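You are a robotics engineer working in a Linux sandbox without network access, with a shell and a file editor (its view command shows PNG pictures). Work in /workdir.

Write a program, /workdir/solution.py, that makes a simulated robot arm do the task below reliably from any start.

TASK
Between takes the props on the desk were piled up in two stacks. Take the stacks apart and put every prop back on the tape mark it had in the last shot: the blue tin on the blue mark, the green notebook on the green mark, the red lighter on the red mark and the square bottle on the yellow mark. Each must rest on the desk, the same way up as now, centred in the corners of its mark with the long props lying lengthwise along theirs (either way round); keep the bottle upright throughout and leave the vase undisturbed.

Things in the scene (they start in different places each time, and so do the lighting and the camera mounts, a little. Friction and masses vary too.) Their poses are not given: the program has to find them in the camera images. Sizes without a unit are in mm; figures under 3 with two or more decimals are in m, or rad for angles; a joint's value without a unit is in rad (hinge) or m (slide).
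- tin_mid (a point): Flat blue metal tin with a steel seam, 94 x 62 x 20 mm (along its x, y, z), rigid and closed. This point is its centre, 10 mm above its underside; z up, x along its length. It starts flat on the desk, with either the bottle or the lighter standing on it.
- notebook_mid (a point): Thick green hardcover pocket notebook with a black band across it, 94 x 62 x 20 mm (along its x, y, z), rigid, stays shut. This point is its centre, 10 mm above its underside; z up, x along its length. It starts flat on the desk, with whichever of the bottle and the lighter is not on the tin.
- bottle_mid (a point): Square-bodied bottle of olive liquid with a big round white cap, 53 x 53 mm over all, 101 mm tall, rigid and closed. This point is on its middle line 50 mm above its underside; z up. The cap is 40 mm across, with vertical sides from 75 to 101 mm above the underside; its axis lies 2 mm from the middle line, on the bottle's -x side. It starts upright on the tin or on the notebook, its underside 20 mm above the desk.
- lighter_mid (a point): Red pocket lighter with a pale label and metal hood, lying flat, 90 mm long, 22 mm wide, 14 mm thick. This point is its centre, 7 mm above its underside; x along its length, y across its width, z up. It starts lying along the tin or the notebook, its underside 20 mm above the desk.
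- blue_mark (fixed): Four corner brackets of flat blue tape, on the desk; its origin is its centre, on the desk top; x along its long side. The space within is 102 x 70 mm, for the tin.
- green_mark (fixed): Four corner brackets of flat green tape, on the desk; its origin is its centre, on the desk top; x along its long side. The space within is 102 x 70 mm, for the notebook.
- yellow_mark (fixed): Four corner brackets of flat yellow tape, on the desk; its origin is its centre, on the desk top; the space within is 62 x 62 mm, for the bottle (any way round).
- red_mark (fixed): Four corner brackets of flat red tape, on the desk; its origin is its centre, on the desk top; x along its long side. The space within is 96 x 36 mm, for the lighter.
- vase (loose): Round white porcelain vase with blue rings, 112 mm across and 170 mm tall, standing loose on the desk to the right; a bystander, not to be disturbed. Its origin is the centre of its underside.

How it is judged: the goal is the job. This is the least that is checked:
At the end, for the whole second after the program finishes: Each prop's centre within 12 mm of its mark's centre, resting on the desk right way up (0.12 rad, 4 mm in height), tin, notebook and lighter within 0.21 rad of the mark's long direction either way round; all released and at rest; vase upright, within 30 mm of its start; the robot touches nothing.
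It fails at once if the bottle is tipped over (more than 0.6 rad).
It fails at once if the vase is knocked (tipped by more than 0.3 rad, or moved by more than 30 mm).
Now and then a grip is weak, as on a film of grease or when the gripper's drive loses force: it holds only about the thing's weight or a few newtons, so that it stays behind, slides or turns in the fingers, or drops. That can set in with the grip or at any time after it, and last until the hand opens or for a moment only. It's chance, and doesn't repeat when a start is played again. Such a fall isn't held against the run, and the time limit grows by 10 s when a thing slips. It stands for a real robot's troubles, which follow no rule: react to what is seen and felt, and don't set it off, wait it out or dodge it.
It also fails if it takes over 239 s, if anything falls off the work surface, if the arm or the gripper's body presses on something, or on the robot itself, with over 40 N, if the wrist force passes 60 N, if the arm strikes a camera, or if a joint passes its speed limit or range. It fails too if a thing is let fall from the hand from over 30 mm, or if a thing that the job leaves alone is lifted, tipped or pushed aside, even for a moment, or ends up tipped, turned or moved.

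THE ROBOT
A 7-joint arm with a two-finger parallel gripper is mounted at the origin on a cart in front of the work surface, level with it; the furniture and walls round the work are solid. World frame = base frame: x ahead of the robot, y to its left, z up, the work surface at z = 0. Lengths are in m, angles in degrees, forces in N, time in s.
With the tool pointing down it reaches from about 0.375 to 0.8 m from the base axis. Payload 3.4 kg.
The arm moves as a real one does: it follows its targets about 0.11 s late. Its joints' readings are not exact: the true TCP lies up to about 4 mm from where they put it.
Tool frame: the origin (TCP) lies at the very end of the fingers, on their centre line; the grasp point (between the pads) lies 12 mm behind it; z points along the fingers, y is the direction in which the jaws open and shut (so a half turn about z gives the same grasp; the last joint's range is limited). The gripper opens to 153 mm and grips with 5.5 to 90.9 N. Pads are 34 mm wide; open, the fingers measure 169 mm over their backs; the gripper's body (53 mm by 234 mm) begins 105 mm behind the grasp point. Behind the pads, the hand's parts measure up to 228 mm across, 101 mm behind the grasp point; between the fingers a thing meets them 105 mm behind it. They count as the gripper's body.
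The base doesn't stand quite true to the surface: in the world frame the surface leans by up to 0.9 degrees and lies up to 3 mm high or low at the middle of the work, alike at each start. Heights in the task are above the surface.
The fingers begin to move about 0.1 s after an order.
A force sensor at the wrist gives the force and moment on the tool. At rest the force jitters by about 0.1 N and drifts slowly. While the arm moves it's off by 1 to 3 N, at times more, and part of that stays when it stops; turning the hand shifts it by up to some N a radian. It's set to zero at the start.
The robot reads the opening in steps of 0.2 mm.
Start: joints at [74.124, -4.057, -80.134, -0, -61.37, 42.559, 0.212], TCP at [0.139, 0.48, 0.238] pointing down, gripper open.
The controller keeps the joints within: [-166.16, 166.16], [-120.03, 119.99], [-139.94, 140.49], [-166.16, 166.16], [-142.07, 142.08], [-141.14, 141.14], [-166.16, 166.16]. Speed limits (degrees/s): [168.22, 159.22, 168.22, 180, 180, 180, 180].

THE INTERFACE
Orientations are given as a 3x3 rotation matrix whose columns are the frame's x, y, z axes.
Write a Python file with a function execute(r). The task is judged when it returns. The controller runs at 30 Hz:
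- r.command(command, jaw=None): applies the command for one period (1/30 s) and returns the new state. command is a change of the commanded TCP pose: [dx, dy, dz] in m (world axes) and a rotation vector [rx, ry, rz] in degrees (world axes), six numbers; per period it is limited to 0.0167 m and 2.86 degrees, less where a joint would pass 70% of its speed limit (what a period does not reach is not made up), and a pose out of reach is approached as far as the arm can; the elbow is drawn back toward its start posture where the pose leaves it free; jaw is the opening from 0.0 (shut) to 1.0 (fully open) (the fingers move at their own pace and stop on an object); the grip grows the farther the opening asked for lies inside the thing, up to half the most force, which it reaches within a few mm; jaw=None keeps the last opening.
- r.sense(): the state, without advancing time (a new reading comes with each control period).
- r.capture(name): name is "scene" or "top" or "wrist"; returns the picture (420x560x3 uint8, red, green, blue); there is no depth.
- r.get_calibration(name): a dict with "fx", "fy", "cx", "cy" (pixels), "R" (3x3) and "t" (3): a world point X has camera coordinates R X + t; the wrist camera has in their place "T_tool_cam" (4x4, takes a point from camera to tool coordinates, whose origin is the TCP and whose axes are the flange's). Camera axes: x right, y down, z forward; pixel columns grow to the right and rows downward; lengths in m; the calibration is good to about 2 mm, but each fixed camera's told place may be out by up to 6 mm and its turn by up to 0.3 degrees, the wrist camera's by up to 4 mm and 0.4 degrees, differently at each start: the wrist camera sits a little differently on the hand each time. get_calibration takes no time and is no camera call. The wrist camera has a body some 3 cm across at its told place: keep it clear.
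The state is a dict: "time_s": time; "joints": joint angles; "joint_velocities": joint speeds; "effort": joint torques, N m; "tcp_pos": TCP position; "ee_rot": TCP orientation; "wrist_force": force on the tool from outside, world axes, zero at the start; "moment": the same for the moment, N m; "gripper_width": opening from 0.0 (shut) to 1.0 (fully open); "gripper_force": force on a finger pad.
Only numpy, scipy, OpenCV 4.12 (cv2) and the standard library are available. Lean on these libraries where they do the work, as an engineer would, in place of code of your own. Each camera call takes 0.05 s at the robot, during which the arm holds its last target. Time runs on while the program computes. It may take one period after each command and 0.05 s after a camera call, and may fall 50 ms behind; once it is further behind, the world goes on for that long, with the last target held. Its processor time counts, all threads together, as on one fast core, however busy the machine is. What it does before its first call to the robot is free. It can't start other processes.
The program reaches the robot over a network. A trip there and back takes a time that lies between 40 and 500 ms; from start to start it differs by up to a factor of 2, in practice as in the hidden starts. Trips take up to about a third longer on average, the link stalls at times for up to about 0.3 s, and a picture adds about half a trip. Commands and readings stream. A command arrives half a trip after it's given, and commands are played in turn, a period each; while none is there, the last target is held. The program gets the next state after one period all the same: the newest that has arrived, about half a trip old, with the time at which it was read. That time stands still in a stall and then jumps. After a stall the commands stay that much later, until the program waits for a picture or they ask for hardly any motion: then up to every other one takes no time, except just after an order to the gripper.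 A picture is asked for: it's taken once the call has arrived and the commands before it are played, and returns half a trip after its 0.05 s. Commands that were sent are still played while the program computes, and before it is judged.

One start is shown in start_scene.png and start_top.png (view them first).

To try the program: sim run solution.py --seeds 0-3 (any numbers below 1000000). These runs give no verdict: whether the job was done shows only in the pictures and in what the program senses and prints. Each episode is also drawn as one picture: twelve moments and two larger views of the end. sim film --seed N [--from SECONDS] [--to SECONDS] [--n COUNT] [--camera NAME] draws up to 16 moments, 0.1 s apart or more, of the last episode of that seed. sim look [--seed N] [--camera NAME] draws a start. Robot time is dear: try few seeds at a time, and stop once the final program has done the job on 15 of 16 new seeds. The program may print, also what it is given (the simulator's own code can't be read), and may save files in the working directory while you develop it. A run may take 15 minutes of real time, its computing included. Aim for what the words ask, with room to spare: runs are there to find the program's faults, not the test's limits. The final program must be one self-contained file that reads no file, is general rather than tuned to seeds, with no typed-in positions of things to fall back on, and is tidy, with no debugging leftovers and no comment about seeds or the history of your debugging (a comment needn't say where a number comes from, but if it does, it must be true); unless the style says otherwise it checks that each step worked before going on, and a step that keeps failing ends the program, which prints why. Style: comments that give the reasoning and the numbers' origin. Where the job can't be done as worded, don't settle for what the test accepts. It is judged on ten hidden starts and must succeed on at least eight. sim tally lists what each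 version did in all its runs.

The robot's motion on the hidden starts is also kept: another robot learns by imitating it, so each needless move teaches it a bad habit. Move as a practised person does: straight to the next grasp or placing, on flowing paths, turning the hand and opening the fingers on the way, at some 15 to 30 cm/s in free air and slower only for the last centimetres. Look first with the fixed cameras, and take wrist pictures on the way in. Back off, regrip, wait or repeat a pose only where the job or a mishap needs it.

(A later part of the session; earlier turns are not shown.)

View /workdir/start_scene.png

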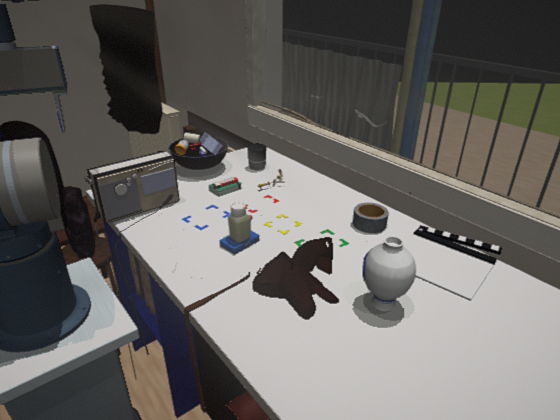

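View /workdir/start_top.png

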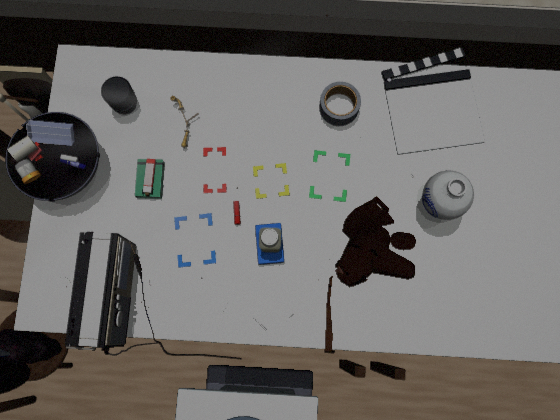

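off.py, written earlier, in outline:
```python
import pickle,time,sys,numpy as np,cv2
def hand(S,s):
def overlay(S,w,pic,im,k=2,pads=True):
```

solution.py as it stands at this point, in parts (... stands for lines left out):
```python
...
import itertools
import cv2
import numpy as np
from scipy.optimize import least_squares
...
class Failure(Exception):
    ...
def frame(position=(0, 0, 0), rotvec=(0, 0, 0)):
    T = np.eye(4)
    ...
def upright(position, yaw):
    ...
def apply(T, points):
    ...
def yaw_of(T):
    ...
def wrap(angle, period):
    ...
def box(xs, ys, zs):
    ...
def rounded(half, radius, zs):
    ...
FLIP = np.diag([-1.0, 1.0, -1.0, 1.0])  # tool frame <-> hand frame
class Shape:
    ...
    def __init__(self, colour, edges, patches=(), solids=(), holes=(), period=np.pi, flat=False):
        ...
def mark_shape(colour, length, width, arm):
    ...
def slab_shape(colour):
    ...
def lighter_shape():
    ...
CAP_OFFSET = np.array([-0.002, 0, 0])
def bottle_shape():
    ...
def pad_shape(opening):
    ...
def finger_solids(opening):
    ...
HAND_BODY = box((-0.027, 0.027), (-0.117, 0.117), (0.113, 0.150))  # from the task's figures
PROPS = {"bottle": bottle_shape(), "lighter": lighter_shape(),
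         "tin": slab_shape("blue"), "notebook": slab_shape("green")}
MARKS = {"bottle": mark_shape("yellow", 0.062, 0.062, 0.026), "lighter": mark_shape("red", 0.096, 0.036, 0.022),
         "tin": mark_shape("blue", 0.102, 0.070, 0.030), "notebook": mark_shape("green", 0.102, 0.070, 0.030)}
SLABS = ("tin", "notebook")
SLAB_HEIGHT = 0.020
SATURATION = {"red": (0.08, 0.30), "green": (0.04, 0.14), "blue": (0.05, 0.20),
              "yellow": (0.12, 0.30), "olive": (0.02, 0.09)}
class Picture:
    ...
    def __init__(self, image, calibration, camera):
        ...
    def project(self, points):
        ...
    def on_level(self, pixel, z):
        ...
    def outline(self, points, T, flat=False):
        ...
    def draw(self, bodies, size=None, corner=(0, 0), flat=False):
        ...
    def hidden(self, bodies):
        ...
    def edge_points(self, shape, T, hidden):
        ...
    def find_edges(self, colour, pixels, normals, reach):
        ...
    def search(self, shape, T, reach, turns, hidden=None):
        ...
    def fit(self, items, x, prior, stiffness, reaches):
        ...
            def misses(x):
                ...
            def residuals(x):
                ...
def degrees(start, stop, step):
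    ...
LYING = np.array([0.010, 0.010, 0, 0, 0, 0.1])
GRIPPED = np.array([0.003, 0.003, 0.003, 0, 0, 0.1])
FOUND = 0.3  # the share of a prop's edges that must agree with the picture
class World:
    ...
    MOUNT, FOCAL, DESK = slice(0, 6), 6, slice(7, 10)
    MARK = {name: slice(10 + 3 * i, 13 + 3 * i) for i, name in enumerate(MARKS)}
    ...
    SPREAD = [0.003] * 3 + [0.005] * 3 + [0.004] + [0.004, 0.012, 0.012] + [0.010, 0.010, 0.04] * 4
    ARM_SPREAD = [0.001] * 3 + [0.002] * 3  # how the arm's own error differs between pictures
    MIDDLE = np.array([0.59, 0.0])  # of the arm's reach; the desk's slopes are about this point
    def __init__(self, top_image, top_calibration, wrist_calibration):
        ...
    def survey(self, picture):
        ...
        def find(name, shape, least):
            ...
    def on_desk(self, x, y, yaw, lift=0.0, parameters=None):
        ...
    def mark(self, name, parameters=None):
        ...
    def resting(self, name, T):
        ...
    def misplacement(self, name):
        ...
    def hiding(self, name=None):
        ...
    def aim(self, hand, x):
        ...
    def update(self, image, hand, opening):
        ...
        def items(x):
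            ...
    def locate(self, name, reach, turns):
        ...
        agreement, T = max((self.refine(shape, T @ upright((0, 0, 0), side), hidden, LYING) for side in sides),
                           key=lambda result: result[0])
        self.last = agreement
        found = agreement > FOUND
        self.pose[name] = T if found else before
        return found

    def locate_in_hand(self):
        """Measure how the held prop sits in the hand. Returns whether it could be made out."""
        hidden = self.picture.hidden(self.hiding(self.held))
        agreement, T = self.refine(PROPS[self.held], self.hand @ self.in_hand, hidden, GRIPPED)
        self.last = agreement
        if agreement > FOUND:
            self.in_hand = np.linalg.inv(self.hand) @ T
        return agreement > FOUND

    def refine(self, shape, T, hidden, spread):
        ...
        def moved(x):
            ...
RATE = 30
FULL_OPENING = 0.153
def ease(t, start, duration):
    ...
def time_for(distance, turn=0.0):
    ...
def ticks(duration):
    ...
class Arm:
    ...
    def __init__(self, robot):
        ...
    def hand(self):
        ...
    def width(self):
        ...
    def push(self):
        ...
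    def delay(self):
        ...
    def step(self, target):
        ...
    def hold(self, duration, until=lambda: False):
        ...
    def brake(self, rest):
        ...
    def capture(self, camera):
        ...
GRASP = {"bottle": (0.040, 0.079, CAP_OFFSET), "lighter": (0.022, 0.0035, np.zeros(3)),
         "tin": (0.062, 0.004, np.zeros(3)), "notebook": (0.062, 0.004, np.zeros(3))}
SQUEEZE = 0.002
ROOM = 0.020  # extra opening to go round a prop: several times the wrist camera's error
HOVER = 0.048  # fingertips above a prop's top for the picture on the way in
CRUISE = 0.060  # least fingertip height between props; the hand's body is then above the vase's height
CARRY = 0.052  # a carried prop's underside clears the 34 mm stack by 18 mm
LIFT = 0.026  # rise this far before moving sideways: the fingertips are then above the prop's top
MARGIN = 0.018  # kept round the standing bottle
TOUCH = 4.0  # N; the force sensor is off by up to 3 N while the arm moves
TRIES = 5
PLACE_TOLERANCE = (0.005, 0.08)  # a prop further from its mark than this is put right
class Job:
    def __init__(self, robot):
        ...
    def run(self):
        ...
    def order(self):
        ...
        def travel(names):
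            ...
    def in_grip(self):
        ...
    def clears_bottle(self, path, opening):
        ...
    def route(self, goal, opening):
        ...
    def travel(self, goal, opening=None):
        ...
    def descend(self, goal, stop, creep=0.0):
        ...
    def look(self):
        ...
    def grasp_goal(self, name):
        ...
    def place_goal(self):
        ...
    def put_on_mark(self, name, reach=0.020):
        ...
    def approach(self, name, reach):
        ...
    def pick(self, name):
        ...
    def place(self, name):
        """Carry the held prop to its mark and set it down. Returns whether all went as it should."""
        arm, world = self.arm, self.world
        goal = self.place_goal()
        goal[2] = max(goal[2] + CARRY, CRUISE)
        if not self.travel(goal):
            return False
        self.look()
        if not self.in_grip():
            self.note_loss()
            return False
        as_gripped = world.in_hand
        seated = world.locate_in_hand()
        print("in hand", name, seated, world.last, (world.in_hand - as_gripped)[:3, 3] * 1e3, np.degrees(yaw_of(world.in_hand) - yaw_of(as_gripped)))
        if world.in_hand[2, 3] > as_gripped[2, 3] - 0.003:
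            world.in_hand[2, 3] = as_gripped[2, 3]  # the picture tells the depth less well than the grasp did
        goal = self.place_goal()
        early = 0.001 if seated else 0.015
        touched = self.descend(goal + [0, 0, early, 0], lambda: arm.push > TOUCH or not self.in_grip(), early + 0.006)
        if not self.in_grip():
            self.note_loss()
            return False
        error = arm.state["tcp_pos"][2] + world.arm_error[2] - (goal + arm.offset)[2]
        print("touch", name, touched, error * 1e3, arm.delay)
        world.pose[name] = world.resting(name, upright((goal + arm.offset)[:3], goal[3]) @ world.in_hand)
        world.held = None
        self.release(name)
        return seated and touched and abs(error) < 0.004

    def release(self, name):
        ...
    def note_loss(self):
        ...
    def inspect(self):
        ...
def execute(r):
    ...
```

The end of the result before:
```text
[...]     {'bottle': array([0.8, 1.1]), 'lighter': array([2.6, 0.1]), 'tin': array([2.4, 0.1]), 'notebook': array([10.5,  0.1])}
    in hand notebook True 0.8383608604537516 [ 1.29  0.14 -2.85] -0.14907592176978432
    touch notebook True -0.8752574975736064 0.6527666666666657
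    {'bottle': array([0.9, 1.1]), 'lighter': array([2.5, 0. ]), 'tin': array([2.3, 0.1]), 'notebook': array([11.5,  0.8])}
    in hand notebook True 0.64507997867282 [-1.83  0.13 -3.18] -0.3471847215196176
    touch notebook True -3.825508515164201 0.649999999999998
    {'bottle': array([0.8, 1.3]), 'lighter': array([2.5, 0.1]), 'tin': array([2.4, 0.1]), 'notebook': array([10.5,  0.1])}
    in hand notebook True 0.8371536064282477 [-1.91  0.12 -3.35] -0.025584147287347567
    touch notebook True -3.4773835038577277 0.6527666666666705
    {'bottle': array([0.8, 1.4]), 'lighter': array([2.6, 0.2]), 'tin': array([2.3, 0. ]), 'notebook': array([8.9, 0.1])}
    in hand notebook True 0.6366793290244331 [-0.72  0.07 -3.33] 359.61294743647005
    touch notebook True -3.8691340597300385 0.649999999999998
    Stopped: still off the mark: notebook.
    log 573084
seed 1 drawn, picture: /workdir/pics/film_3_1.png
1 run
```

```bash
cd /workdir; cat > replay.py <<'E'
"""Feed the recorded pictures to the current perception, following the recorded grips."""
from off import *
import importlib
import solution as S
def load(k):
    ev=pickle.load(open(f'd/run_{k}.pk','rb'))
    return ev
class Rob:
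    # open-loop replay: states in order; pictures jump to the next recorded capture
    def __init__(s,ev): s.ev=ev;s.i=0;s.st=ev[0][1];s.cal={e[1]:e[2] for e in ev if e[0]=='cal'};s.n=0
    def sense(s): return s.st
    def get_calibration(s,n): return s.cal[n]
    def command(s,c,jaw=None):
        j=s.i+1
        while j<len(s.ev) and s.ev[j][0] in('cal','sense'): j+=1
        s.n+=1
        if j<len(s.ev) and s.ev[j][0]=='cmd': s.i=j;s.st=s.ev[j][3]
        return s.st
    def capture(s,n):
        j=s.i+1
        while j<len(s.ev) and s.ev[j][0]!='cap': j+=1
        if j>=len(s.ev): raise EOFError
        s.i=j+1;s.st=s.ev[j+1][1];s.im=s.ev[j][2];return s.im
def run(k,crop=True):
    r=Rob(load(k));O=[]
    ld=S.Job.look
    def snap(job):
        w=job.world
        if w.picture is not None and hasattr(job,'_im'):
            o=overlay(S,w,w.picture,job._im,3);O.append(o)
    job=S.Job(r)
    w=job.world
    for fn in ('locate','locate_in_hand'):
        def mk(f,fn):
            def g(*a):
                t=time.process_time();v=f(*a);print('   ',len(O)-1,fn,a[:1],v,round(getattr(w,'last',0),2),'t%.2f'%(time.process_time()-t));O[-1]=overlay(S,w,w.picture,r.im,3);return v
            return g
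        setattr(w,fn,mk(getattr(w,fn),fn))
    up=w.update
    def u(*a):
        t=time.process_time();up(*a);print(len(O),'t%.2f'%(time.process_time()-t),{k:round(float(v),2) for k,v in getattr(w,'agreement',{}).items()},w.x[:10]*1e3,w.arm_error*1e3);O.append(overlay(S,w,w.picture,r.im,3))
    w.update=u
    try: job.run()
    except (EOFError,S.Failure) as e: print('end',repr(e))
    return O
if __name__=='__main__':
    np.set_printoptions(precision=1)
    O=run(sys.argv[1]);idx=[int(a) for a in sys.argv[2:]]
    if idx:
        I=[O[-i][::1][:1050,:] if i<0 else O[i][400:1050,520:1160] for i in idx]
        I=[cv2.resize(a,(640,650),interpolation=cv2.INTER_AREA) if a.shape[1]!=640 else a for a in I]
        while len(I)%3: I.append(I[0]*0)
        cv2.imwrite('m.png',np.vstack([np.hstack(I[i:i+3]) for i in range(0,len(I),3)]))
    for i,o in enumerate(O): cv2.imwrite(f'd/o{i}.png',o)
E
python3 replay.py 573084 1 3 4 5 7 9 | head -40
```

View /workdir/m.png

```text
0 t0.51 {'bottle': 0.99, 'tin': 1.0, 'notebook': 0.99, 'pads': 0.97} [ 1.8 -2.9  1.4  0.3 -0.6  0.8 -0.1 -1.8  0.8  8.8] [-0.1  0.   0.1]
    0 locate ('bottle',) True 0.63 t0.19
1 t0.19 {'bottle': 0.99, 'tin': 0.99, 'notebook': 0.99} [ 1.5 -2.7  1.4  1.1  0.7  0.  -0.4 -2.2  4.9 11.3] [-0.6 -0.3 -0.2]
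    1 locate_in_hand () True 0.57 t0.03
in hand bottle True 0.570537591947841 [0.4 0.3 1.7] 1.4359527062817883
touch bottle True 0.38489164162942846 0.6388666666666658
2 t0.29 {'bottle': 0.99, 'lighter': 0.99, 'pads': 0.9} [ 1.6 -2.8  1.6  1.2  0.3 -0.5 -1.  -2.   5.2 11.7] [-1.2  0.3 -0.2]
    2 locate ('lighter',) True 0.65 t0.19
3 t0.14 {'lighter': 0.99, 'notebook': 0.99} [ 1.3 -2.7  1.4  1.4  1.1 -2.3  0.  -2.4  6.2 11.1] [1.2 0.9 0.6]
    3 locate_in_hand () True 0.6 t0.01
in hand lighter True 0.6016604221525181 [-1.1  0.1 -1. ] 0.31100229489896325
touch lighter True 0.4912262864185651 0.6444000000000016
4 t0.13 {'bottle': 1.0, 'lighter': 0.99, 'pads': 0.95} [ 1.5 -2.7  1.4  1.6  0.2 -1.  -0.  -2.5  6.3 11.8] [-0.1  0.2  0.2]
    4 locate ('tin',) True 0.69 t0.13
5 t0.16 {'bottle': 0.99, 'tin': 0.99} [ 1.4 -2.5  1.5  2.4  0.9 -2.1 -0.5 -2.1  8.3 11.9] [-1.1 -0.2 -0.8]
    5 locate_in_hand () True 0.9 t0.01
in hand tin True 0.9013094893902885 [-1.9  0.1 -4.1] 0.11614917675907172
touch tin True -3.893492343506055 0.6444000000000016
6 t0.16 {'bottle': 0.99, 'notebook': 0.99, 'pads': 0.96} [ 1.5 -2.6  1.5  2.4  0.3 -1.6 -0.6 -2.2  8.  12.4] [ 0.7 -0.2  0.4]
    6 locate ('notebook',) True 0.75 t0.11
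7 t0.17 {'notebook': 0.98} [ 1.4 -2.6  1.5  2.   0.5 -2.5 -0.3 -2.4  7.3 12. ] [1.3 0.3 0.5]
    7 locate_in_hand () True 0.83 t0.01
in hand notebook True 0.8280170394731242 [-2.   0.1 -2.9] -359.8623200575002
touch notebook True -0.3950649100241572 0.6444000000000016
8 t0.22 {'bottle': 0.99, 'lighter': 0.98, 'tin': 0.99, 'notebook': 0.99, 'pads': 0.95} [ 1.5 -2.6  1.4  2.2  0.5 -0.3 -0.4 -2.3  7.9 11.7] [ 0.  -1.  -0.1]
    8 locate ('bottle',) True 0.72 t0.13
    8 locate ('lighter',) True 0.46 t0.04
    8 locate ('tin',) True 0.59 t0.05
    8 locate ('notebook',) True 0.4 t0.03
{'bottle': array([0.8, 0.9]), 'lighter': array([2.5, 0.1]), 'tin': array([2.3, 0.1]), 'notebook': array([8.6, 0.3])}
9 t0.04 {'notebook': 0.98, 'pads': 0.93} [ 1.6 -2.6  1.4  2.2  0.2 -0.3 -0.8 -2.3  7.7 11.8] [1.2 0.1 0.5]
    9 locate ('notebook',) True 0.51 t0.16
10 t0.03 {'notebook': 0.59} [ 1.6 -2.7  1.4  2.1  0.2 -0.5 -0.7 -2.3  7.7 11.9] [ 0.9  0.2 -0.2]
    10 locate_in_hand () True 0.63 t0.01
in hand notebook True 0.6251495463889916 [-0.5  0.1 -3.2] -0.2922034758718424
touch notebook True -3.956497824487931 0.6499999999999996
11 t0.23 {'bottle': 0.99, 'lighter': 0.99, 'tin': 0.99, 'notebook': 0.77, 'pads': 0.95} [ 1.6 -2.7  1.4  2.1  0.2  0.2 -0.7 -2.3  8.1 11.9] [-0.2 -0.9 -0.1]
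    11 locate ('bottle',) True 0.71 t0.13
    11 locate ('lighter',) True 0.45 t0.05
    11 locate ('tin',) True 0.59 t0.05
```

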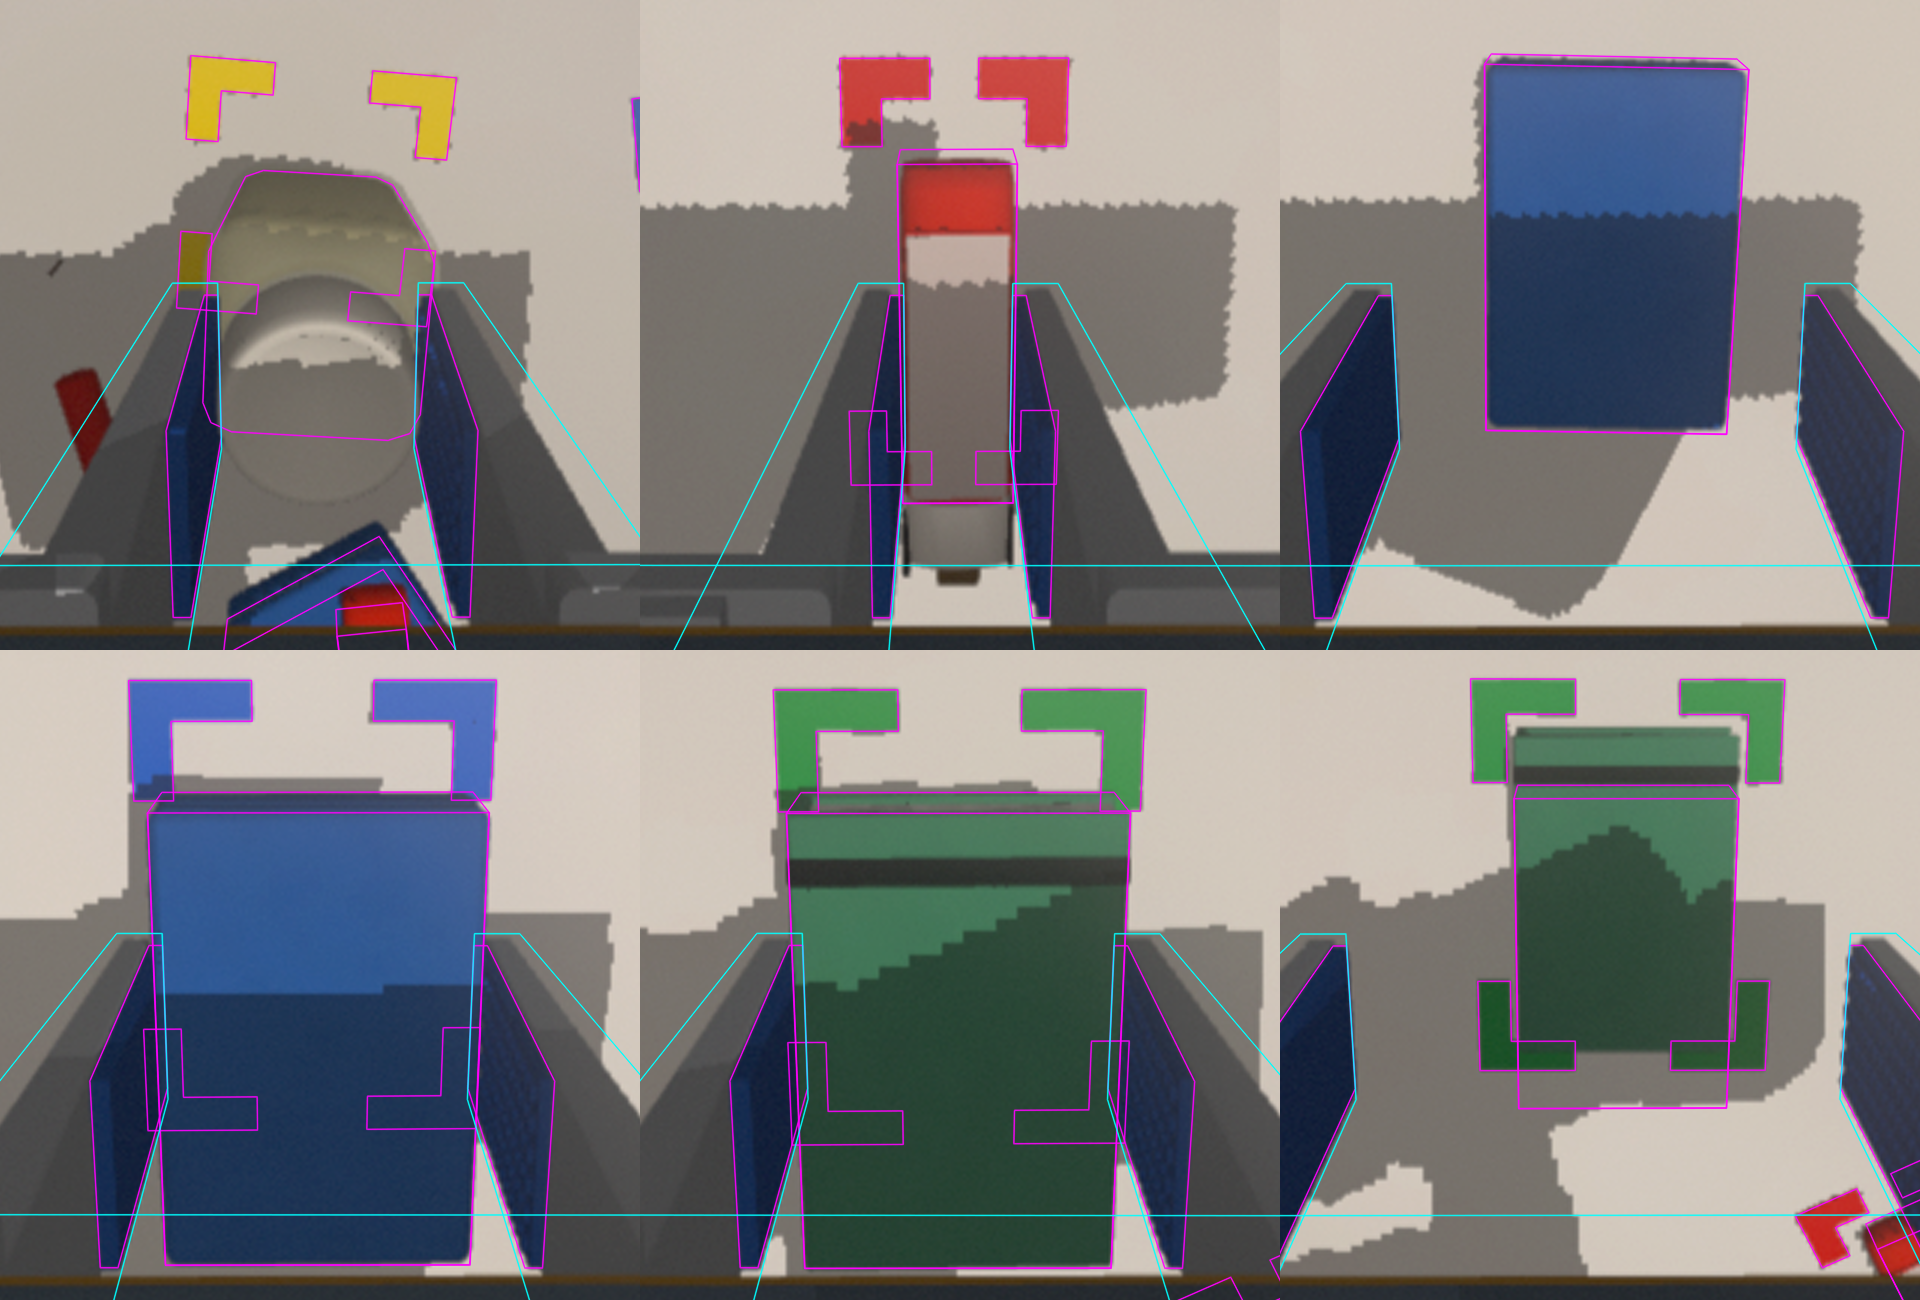

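```bash
cd /workdir; cat > fits.py <<'E'
from replay import *
from scipy.optimize import least_squares
r=Rob(load('573084'));job=S.Job(r);w=job.world;V={n:[] for n in S.PROPS}
l0,l1=w.locate,w.locate_in_hand
def a(n,*k):
    v=l0(n,*k)
    if len(V[n])==0: V[n].append((w.picture,w.pose[n].copy(),w.picture.hidden([(b,w.hand) for b in S.finger_solids(w.opening)])))
    return v
def b():
    z=w.in_hand[2,3];v=l1();T=w.in_hand.copy();T[2,3]=z
    if len(V[w.held])==1: V[w.held].append((w.picture,w.hand@T,w.picture.hidden([(b,w.hand) for b in S.finger_solids(w.opening)])))
    return v
w.locate,w.locate_in_hand=a,b
try: job.run()
except Exception: pass
np.set_printoptions(precision=2)
for n,z in (('tin',.02),('notebook',.02),('lighter',.014)):
  for p,T,h in V[n]:
    # colour profile along x and y on the top face
    c=S.PROPS[n].colour;out=[]
    for ax,other in ((0,(-.006,.006)),(1,(.036,.042) if n=='lighter' else (.025,.03))):
        s=np.arange(-.06,.06,.0001);pr=0
        for o in np.linspace(*other,8):
            P=np.zeros((len(s),3));P[:,ax]=s;P[:,1-ax]=o*(np.sign(T[0,0]) if ax else 1);P[:,2]=z
            pr=pr+cv2.remap(p.excess[c],p.project(S.apply(T,P))[None].astype('f4'),None,cv2.INTER_LINEAR)[0]/8
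        from scipy.ndimage import gaussian_filter1d as g;from scipy.signal import find_peaks
        d=g(pr,3,order=1)*10;k=find_peaks(abs(d),height=.02)[0];out.append([(round(s[i]*1e3,1).item(),round(float(d[i]),2)) for i in k])
    print(n,round(T[0,0]),*out,sep='\n    ')
E
python3 fits.py | tail -24; python3 - <<'E'
import pickle,numpy as np
np.set_printoptions(precision=1,suppress=True,linewidth=150)
ev=pickle.load(open('/workdir/d/run_573084.pk','rb'))
p=ev[0][1]['tcp_pos'].copy()
for i,e in enumerate(ev):
    if e[0]=='cmd':
        p=p+e[1][:3];s=e[3]
        if 4<s['time_s']<13.5 and i%2==0: print(round(s['time_s'],2),p*1e3,s['tcp_pos']*1e3,s['wrist_force'],round(e[2]*153,1),round(s['gripper_width']*153,1),round(s['gripper_force'],1))
    elif e[0]=='cap' and i<900: print('cap',ev[i+1][1]['time_s'],(ev[i+1][1]['tcp_pos']-p)*1e3)
E
```

```text
tin
    1
    [(-45.8, 0.07), (11.0, 0.06), (46.3, -0.07), (48.4, -0.06)]
    [(-30.4, 0.16), (30.3, -0.13)]
tin
    1
    [(-48.7, -0.19), (-46.7, 0.15), (-43.8, 0.09), (13.5, 0.1), (48.0, -0.06), (51.4, -0.09)]
    [(-30.4, 0.2), (30.4, -0.19)]
notebook
    -1
    [(-48.6, 0.05), (-45.7, 0.02), (-38.0, -0.06), (-32.6, 0.06), (5.3, -0.02), (46.9, -0.03)]
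    [(-30.5, 0.06), (30.6, -0.06)]
notebook
    -1
    [(-51.2, 0.07), (-49.3, -0.07), (-47.8, 0.07), (-39.4, -0.07), (-34.1, 0.07), (44.8, -0.03), (46.7, -0.06), (48.7, 0.07), (49.6, -0.03)]
    [(-30.5, 0.08), (30.6, -0.04)]
lighter
    1
    [(-24.1, 0.1), (-22.4, -0.1), (31.9, 0.27), (45.3, -0.45), (55.9, 0.08)]
    [(-12.8, -0.12), (-10.5, 0.5), (10.7, -0.39), (32.9, 0.04), (35.8, 0.03), (37.7, 0.03), (40.5, 0.04)]
lighter
    1
    [(-53.7, 0.09), (-51.5, -0.05), (-23.5, 0.13), (-22.2, -0.1), (31.7, 0.33), (41.6, -0.04), (44.4, -0.16), (46.0, -0.17), (57.2, 0.15)]
    [(-10.3, 0.35), (10.3, -0.3)]
cap 0.55 [-0.  0.  0.]
4.04 [635.5 140.8 174.6] [586.2 173.2 238. ] [-0.2  0.2  0.3] 60.0 60.0 0.0
4.11 [636.2 140.3 171. ] [596.5 166.6 236.5] [ 0.1 -0.2  0.5] 60.0 60.0 0.0
4.17 [636.5 140.1 169.3] [605.6 160.7 233.1] [-0.  -0.5  1. ] 60.0 60.0 0.0
4.23 [636.6 140.1 169. ] [612.4 156.3 228.3] [ 0.4 -0.6  0.5] 60.0 60.0 0.0
4.29 [636.6 140.1 169. ] [617.4 152.5 221.5] [-0.1 -0.3  0.9] 60.0 60.0 0.0
4.38 [636.6 140.1 169. ] [624.3 148.  208.7] [-0.1  0.1  0.7] 60.0 60.0 0.0
cap 5.225 [0.3 0.5 1.2]
5.43 [636.6 140.1 169. ] [636.8 140.5 169.9] [-0.5 -0.1  0.1] 60.0 60.0 0.0
5.51 [636.6 140.  168.7] [636.8 140.5 169.9] [-0.6 -0.1  0.2] 60.0 60.0 0.0
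5.58 [636.5 139.6 167.7] [636.8 140.5 169.8] [-0.6 -0.   0.3] 60.0 60.0 0.0
5.66 [636.5 138.9 165.7] [636.8 140.5 169.8] [-0.7 -0.1  0.3] 60.0 60.0 0.0
5.72 [636.4 137.9 162.6] [636.8 140.5 169.8] [-0.6 -0.1  0.3] 60.0 60.0 0.0
5.79 [636.3 136.8 158.5] [636.8 140.5 169.8] [-0.7 -0.1  0.1] 60.0 60.0 0.0
5.85 [636.3 135.6 153.3] [636.8 140.5 169.8] [-0.6 -0.1  0.2] 60.0 60.0 0.0
5.92 [636.2 134.5 147.2] [636.8 140.5 169.8] [-0.7 -0.2  0.2] 60.0 60.0 0.0
5.99 [636.1 133.5 140.5] [636.8 140.5 169.8] [-0.8 -0.1  0.2] 60.0 60.0 0.0
6.05 [636.1 132.9 133.6] [636.9 140.5 169.8] [-0.6 -0.   0.2] 60.0 60.0 0.0
6.11 [636.1 132.6 126.6] [637.  140.5 169.7] [-0.7  0.1  0.3] 60.0 60.0 0.0
6.15 [636.  132.5 119.8] [637.1 140.4 169.4] [-0.6  0.1  0.4] 60.0 60.0 0.0
6.25 [636.  132.5 113.7] [637.3 139.6 167.2] [-0.6  0.4  0.7] 60.0 60.0 0.0
6.33 [636.  132.5 108.3] [637.2 138.6 163.7] [-0.8  0.   0.1] 60.0 60.0 0.0
6.38 [636.  132.5 104. ] [636.9 137.5 159.9] [-0.8  0.   0.3] 60.0 60.0 0.0
6.45 [636.  132.5 100.7] [636.6 136.2 154.8] [-0.3 -0.1  0. ] 60.0 60.0 0.0
6.52 [636.  132.5  98.6] [636.4 135.  149. ] [-0.6 -0.4  0.4] 60.0 60.0 0.0
6.58 [636.  132.5  97.4] [636.2 134.  143.3] [-0.9  0.1  0.5] 60.0 60.0 0.0
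6.62 [636.  132.5  97.1] [636.1 133.4 138. ] [-0.3 -0.2  0. ] 60.0 60.0 0.0
6.71 [636.  132.5  97. ] [635.8 132.8 129. ] [-1.3 -1.   0.7] 60.0 60.0 0.0
6.76 [636.  132.5  97. ] [635.7 132.7 123.8] [-0.5 -0.3  0.1] 38.0 60.0 0.0
6.83 [636.  132.5  97. ] [635.6 132.7 117.1] [-0.8  0.1 -0.6] 38.0 60.0 0.0
6.92 [636.  132.5  97. ] [635.6 132.7 109.3] [-1.   0.1 -0.5] 38.0 60.0 0.0
6.98 [636.  132.5  97. ] [635.6 132.7 104.8] [-0.6 -0.2 -0.3] 38.0 60.0 0.0
7.05 [636.  132.5  97. ] [635.7 132.8 101.5] [-0.3 -0.2 -0.6] 38.0 60.0 0.0
7.11 [636.  132.5  97. ] [635.8 132.8  99.5] [-0.8  0.2 -0.2] 38.0 60.0 0.0
7.18 [636.  132.5  97. ] [636.  132.8  98.2] [-0.9 -0.1 -0.4] 38.0 60.0 0.0
7.24 [636.  132.5  97. ] [636.2 132.9  98. ] [-0.7 -0.2 -0.3] 38.0 60.0 0.0
7.33 [636.  132.5  97. ] [636.4 132.9  98. ] [-0.7 -0.2  0.1] 38.0 60.0 0.0
7.38 [636.  132.5  97. ] [636.5 132.9  98. ] [-0.8 -0.2  0.1] 38.0 56.3 0.0
7.45 [636.  132.5  97. ] [636.5 132.9  98. ] [-0.7 -0.2  0.1] 38.0 43.9 0.0
7.5 [636.  132.5  97. ] [636.6 132.9  98. ] [-0.9  0.1  0.6] 38.0 40.1 14.9
7.59 [636.  132.5  97.2] [636.6 132.9  98. ] [-1.1 -0.   0.6] 38.0 39.8 45.4
7.65 [636.  132.5  98.4] [636.6 132.9  98. ] [-1.  -0.1  1.2] 38.0 39.8 45.4
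7.72 [636.  132.5 100.9] [636.6 132.9  98. ] [-0.8 -0.1  2.5] 38.0 39.8 45.4
7.78 [636.  132.5 104.7] [636.6 132.9  98. ] [-0.7 -0.2  2.6] 38.0 39.8 45.4
7.86 [636.  132.5 109.5] [636.6 132.9  98. ] [-0.5 -0.2  2.9] 38.0 39.8 45.4
7.92 [636.  132.5 114.6] [636.6 132.9  98. ] [-0.6 -0.2  3.2] 38.0 39.8 45.4
7.97 [635.6 132.1 119.4] [636.6 132.9  98. ] [-0.4 -0.2  3.4] 38.0 39.8 45.4
8.02 [634.2 130.8 123.3] [636.6 132.9  97.9] [-0.4 -0.2  3.8] 38.0 39.8 45.4
8.09 [631.3 128.  125.9] [636.6 132.9  97.9] [-0.2 -0.2  3.7] 38.0 39.8 45.4
8.18 [627.  123.5 127.1] [636.3 132.9  98. ] [-0.5 -0.  -0.9] 38.0 39.8 45.4
8.25 [621.4 117.3 127.4] [635.7 132.8  98.4] [-0.8 -0.  -1.3] 38.0 39.8 45.4
8.32 [615.  109.3 127.4] [635.  132.6 100.2] [-1.  -0.3 -1.8] 38.0 39.8 45.4
8.39 [608.5  99.7 127.4] [635.  132.6 104.7] [-0.7 -0.2 -1.4] 38.0 39.8 45.4
8.45 [602.7  88.7 127.4] [635.5 132.7 109.6] [-0.2 -0.  -1.5] 38.0 39.8 45.4
8.52 [598.1  76.7 127.4] [636.3 132.9 115.8] [-0.7  0.1 -0.8] 38.0 39.8 45.4
8.57 [595.5  64.  127.4] [636.5 132.9 120.1] [-0.3  0.3 -0.8] 38.0 39.8 45.4
8.64 [595.1  51.  127.4] [635.6 132.  125.3] [-0.3  0.6 -0.6] 38.0 39.8 45.4
8.71 [597.   38.1 127.4] [632.6 129.3 128.2] [-0.1  0.5 -0.5] 38.0 39.8 45.4
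8.76 [600.8  25.8 127.4] [629.3 126.  129.2] [ 0.5  0.6 -0.5] 38.0 39.8 45.4
8.85 [606.1  14.5 127.4] [620.7 116.9 128.7] [-0.1  0.1 -0.7] 38.0 39.8 45.4
8.92 [612.3   4.4 127.4] [613.1 108.4 127.8] [-1.6  0.8 -1.5] 38.0 39.8 45.4
8.97 [618.5  -4.1 127.4] [607.7 101.  127.5] [-1.1 -0.  -1.2] 38.0 39.8 45.4
9.05 [624.2 -10.8 127.4] [600.   87.3 127.4] [-0.6  0.3 -1.4] 38.0 39.8 45.4
9.1 [628.6 -15.8 127.4] [596.5  78.3 127.5] [-1.6 -0.2 -1.2] 38.0 39.8 45.4
9.18 [631.7 -19.  127.4] [593.   63.3 127.8] [-1.5 -0.9 -0.7] 38.0 39.8 45.4
9.23 [633.4 -20.6 127.4] [592.5  56.  127.9] [-1.2  0.3 -0.6] 38.0 39.8 45.4
9.31 [633.9 -21.2 127.4] [593.7  44.2 128. ] [-1.2  0.8 -1.2] 38.0 39.8 45.4
9.39 [634.  -21.2 127.4] [597.3  29.3 128.1] [-2.1 -0.1 -1.5] 38.0 39.8 45.4
9.44 [634.  -21.2 127.4] [600.8  20.4 128.1] [-1.8 -0.  -0.3] 38.0 39.8 45.4
9.53 [634.  -21.2 127.4] [608.4   6.8 128.1] [-1.7 -0.3 -1.2] 38.0 39.8 45.4
cap 10.3083 [-0.4  0.7  0.5]
10.42 [634.  -21.2 127.3] [633.7 -20.5 128. ] [-1.2  0.2 -1.1] 38.0 39.8 45.4
10.52 [634.  -21.2 126.9] [634.  -20.5 128.2] [-1.1  0.1 -0.9] 38.0 39.8 45.4
10.59 [634.1 -21.2 125.8] [634.1 -20.5 128.4] [-1.1  0.3 -1. ] 38.0 39.8 45.4
10.65 [634.3 -21.2 123.9] [634.2 -20.6 128.4] [-1.1  0.3 -0.9] 38.0 39.8 45.4
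10.71 [634.6 -21.2 121. ] [634.2 -20.6 128.3] [-1.1  0.2 -1. ] 38.0 39.8 45.4
10.78 [634.9 -21.2 117.3] [634.1 -20.6 128.2] [-1.1  0.4 -1. ] 38.0 39.8 45.4
10.85 [635.2 -21.2 112.8] [634.1 -20.5 128.1] [-1.1  0.3 -1. ] 38.0 39.8 45.4
10.9 [635.4 -21.2 107.8] [634.1 -20.5 128. ] [-1.   0.2 -0.9] 38.0 39.8 45.4
10.98 [635.6 -21.2 102.6] [634.1 -20.6 128. ] [-1.   0.2 -0.9] 38.0 39.8 45.4
11.05 [635.7 -21.2  97.3] [634.1 -20.7 127.9] [-1.1  0.3 -0.9] 38.0 39.8 45.4
11.12 [635.7 -21.2  92.3] [634.2 -20.7 127.8] [-1.   0.2 -0.8] 38.0 39.8 45.4
11.16 [635.7 -21.2  87.8] [634.3 -20.8 127.5] [-1.2  0.2 -0.8] 38.0 39.8 45.4
11.26 [635.7 -21.2  84. ] [635.3 -20.8 125.1] [-0.9  0.2 -0.3] 38.0 39.8 45.4
11.32 [635.7 -21.2  81. ] [635.5 -20.8 122.4] [-1.1  0.9 -0.3] 38.0 39.8 45.4
11.35 [635.7 -21.2  79. ] [635.5 -20.8 120.4] [-0.9  0.7 -0.6] 38.0 39.8 45.4
11.45 [635.7 -21.2  77.8] [635.4 -20.9 113.2] [-1.  -0.1 -0.9] 38.0 39.8 45.4
11.53 [635.7 -21.2  77.2] [635.3 -20.9 107.2] [-1.  -0.3 -1.1] 38.0 39.8 45.4
11.57 [635.7 -21.2  77. ] [635.3 -20.9 103.1] [-1.3  0.1 -0.9] 38.0 39.8 45.4
11.65 [635.7 -21.2  76.8] [635.3 -20.9  97. ] [-1.  -0.2 -1.1] 38.0 39.8 45.4
11.71 [635.7 -21.2  76.7] [635.1 -20.8  92.9] [-1.3 -0.2 -1.4] 38.0 39.8 45.4
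11.77 [635.7 -21.2  76.5] [635.1 -20.8  89.4] [-1.1  0.2 -1. ] 38.0 39.8 45.4
11.84 [635.7 -21.2  76.4] [635.5 -20.9  85.5] [-1.2 -0.1 -0.6] 38.0 39.8 45.4
11.92 [635.7 -21.2  76.2] [635.6 -20.9  82.1] [-1.1  0.3 -1.1] 38.0 39.8 45.4
11.98 [635.7 -21.2  76.1] [635.5 -20.9  79.8] [-1.  -0.2 -1.2] 38.0 39.8 45.4
12.05 [635.7 -21.2  75.9] [635.5 -20.9  78.4] [-1.   0.  -1.1] 38.0 39.8 45.4
12.12 [635.7 -21.2  75.7] [635.7 -20.9  77.9] [-1.1  0.2 -1. ] 38.0 39.8 45.4
12.17 [635.7 -21.2  75.6] [635.9 -20.9  77.8] [-1.1  0.1 -0.9] 38.0 39.8 45.4
12.26 [635.7 -21.2  75.4] [636.2 -20.9  77.8] [-1.1  0.3 -0.8] 38.0 39.8 45.4
12.32 [635.7 -21.2  75.3] [636.2 -20.9  77.8] [-1.1  0.1 -0.8] 38.0 39.8 45.4
12.38 [635.7 -21.2  75.1] [636.2 -20.9  77.7] [-1.2  0.1 -0.8] 38.0 39.8 45.4
12.42 [635.7 -21.2  75. ] [636.2 -20.9  77.6] [-1.2  0.  -0.7] 38.0 39.8 45.4
12.53 [635.7 -21.2  74.8] [636.1 -20.9  77.1] [-1.2 -0.3  2.5] 38.0 39.8 45.4
12.57 [635.7 -21.2  74.8] [636.3 -20.9  77.1] [-1.1 -0.3  3. ] 54.0 39.8 45.4
12.65 [635.7 -21.2  75.2] [636.3 -20.9  77.1] [-1.4 -0.4  4.2] 54.0 39.8 45.4
12.71 [635.7 -21.2  75.9] [636.4 -20.9  77.1] [-1.5 -0.6  6.1] 54.0 39.8 45.4
12.78 [635.7 -21.2  76.2] [636.5 -21.   77.1] [-1.8 -0.6  7.6] 54.0 39.8 45.4
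12.85 [635.7 -21.2  76.3] [636.5 -21.   77.1] [-1.9 -0.6  8.5] 54.0 39.8 45.4
12.9 [635.7 -21.2  77. ] [636.5 -21.   77.1] [-2.  -0.6  8.8] 54.0 39.8 45.4
12.98 [635.7 -21.2  79.2] [636.6 -21.   77. ] [-2.4 -0.8 10.8] 54.0 39.8 45.4
13.04 [635.7 -21.2  83.3] [636.6 -21.   77. ] [-2.7 -0.8 11.6] 54.0 39.8 45.5
13.11 [635.7 -21.2  89.2] [636.6 -21.   77. ] [-2.9 -0.6 12.3] 54.0 39.8 45.5
13.18 [635.7 -21.2  96.4] [636.7 -21.   76.8] [-1.3  0.5 -0.1] 54.0 43.3 0.0
13.25 [635.7 -21.2 104.2] [636.4 -21.   76.3] [-0.9  0.3  0.4] 42.0 51.2 0.0
13.32 [635.4 -21.2 111.8] [636.4 -21.   76.2] [-1.2  0.4  0.3] 42.0 53.3 0.0
13.38 [634.  -21.2 118.5] [636.2 -21.   76.2] [-1.1  0.4  0.2] 42.0 53.8 0.0
13.44 [630.8 -21.3 123.7] [635.9 -21.   76.2] [-1.2  0.1  0. ] 42.0 53.9 0.0
cap 15.5667 [0.9 0.3 1.5]
cap 20.4583 [0.4 0.1 0.7]
cap 25.5167 [0.  0.8 0.6]
cap 30.6167 [0.2 0.6 1.9]
```

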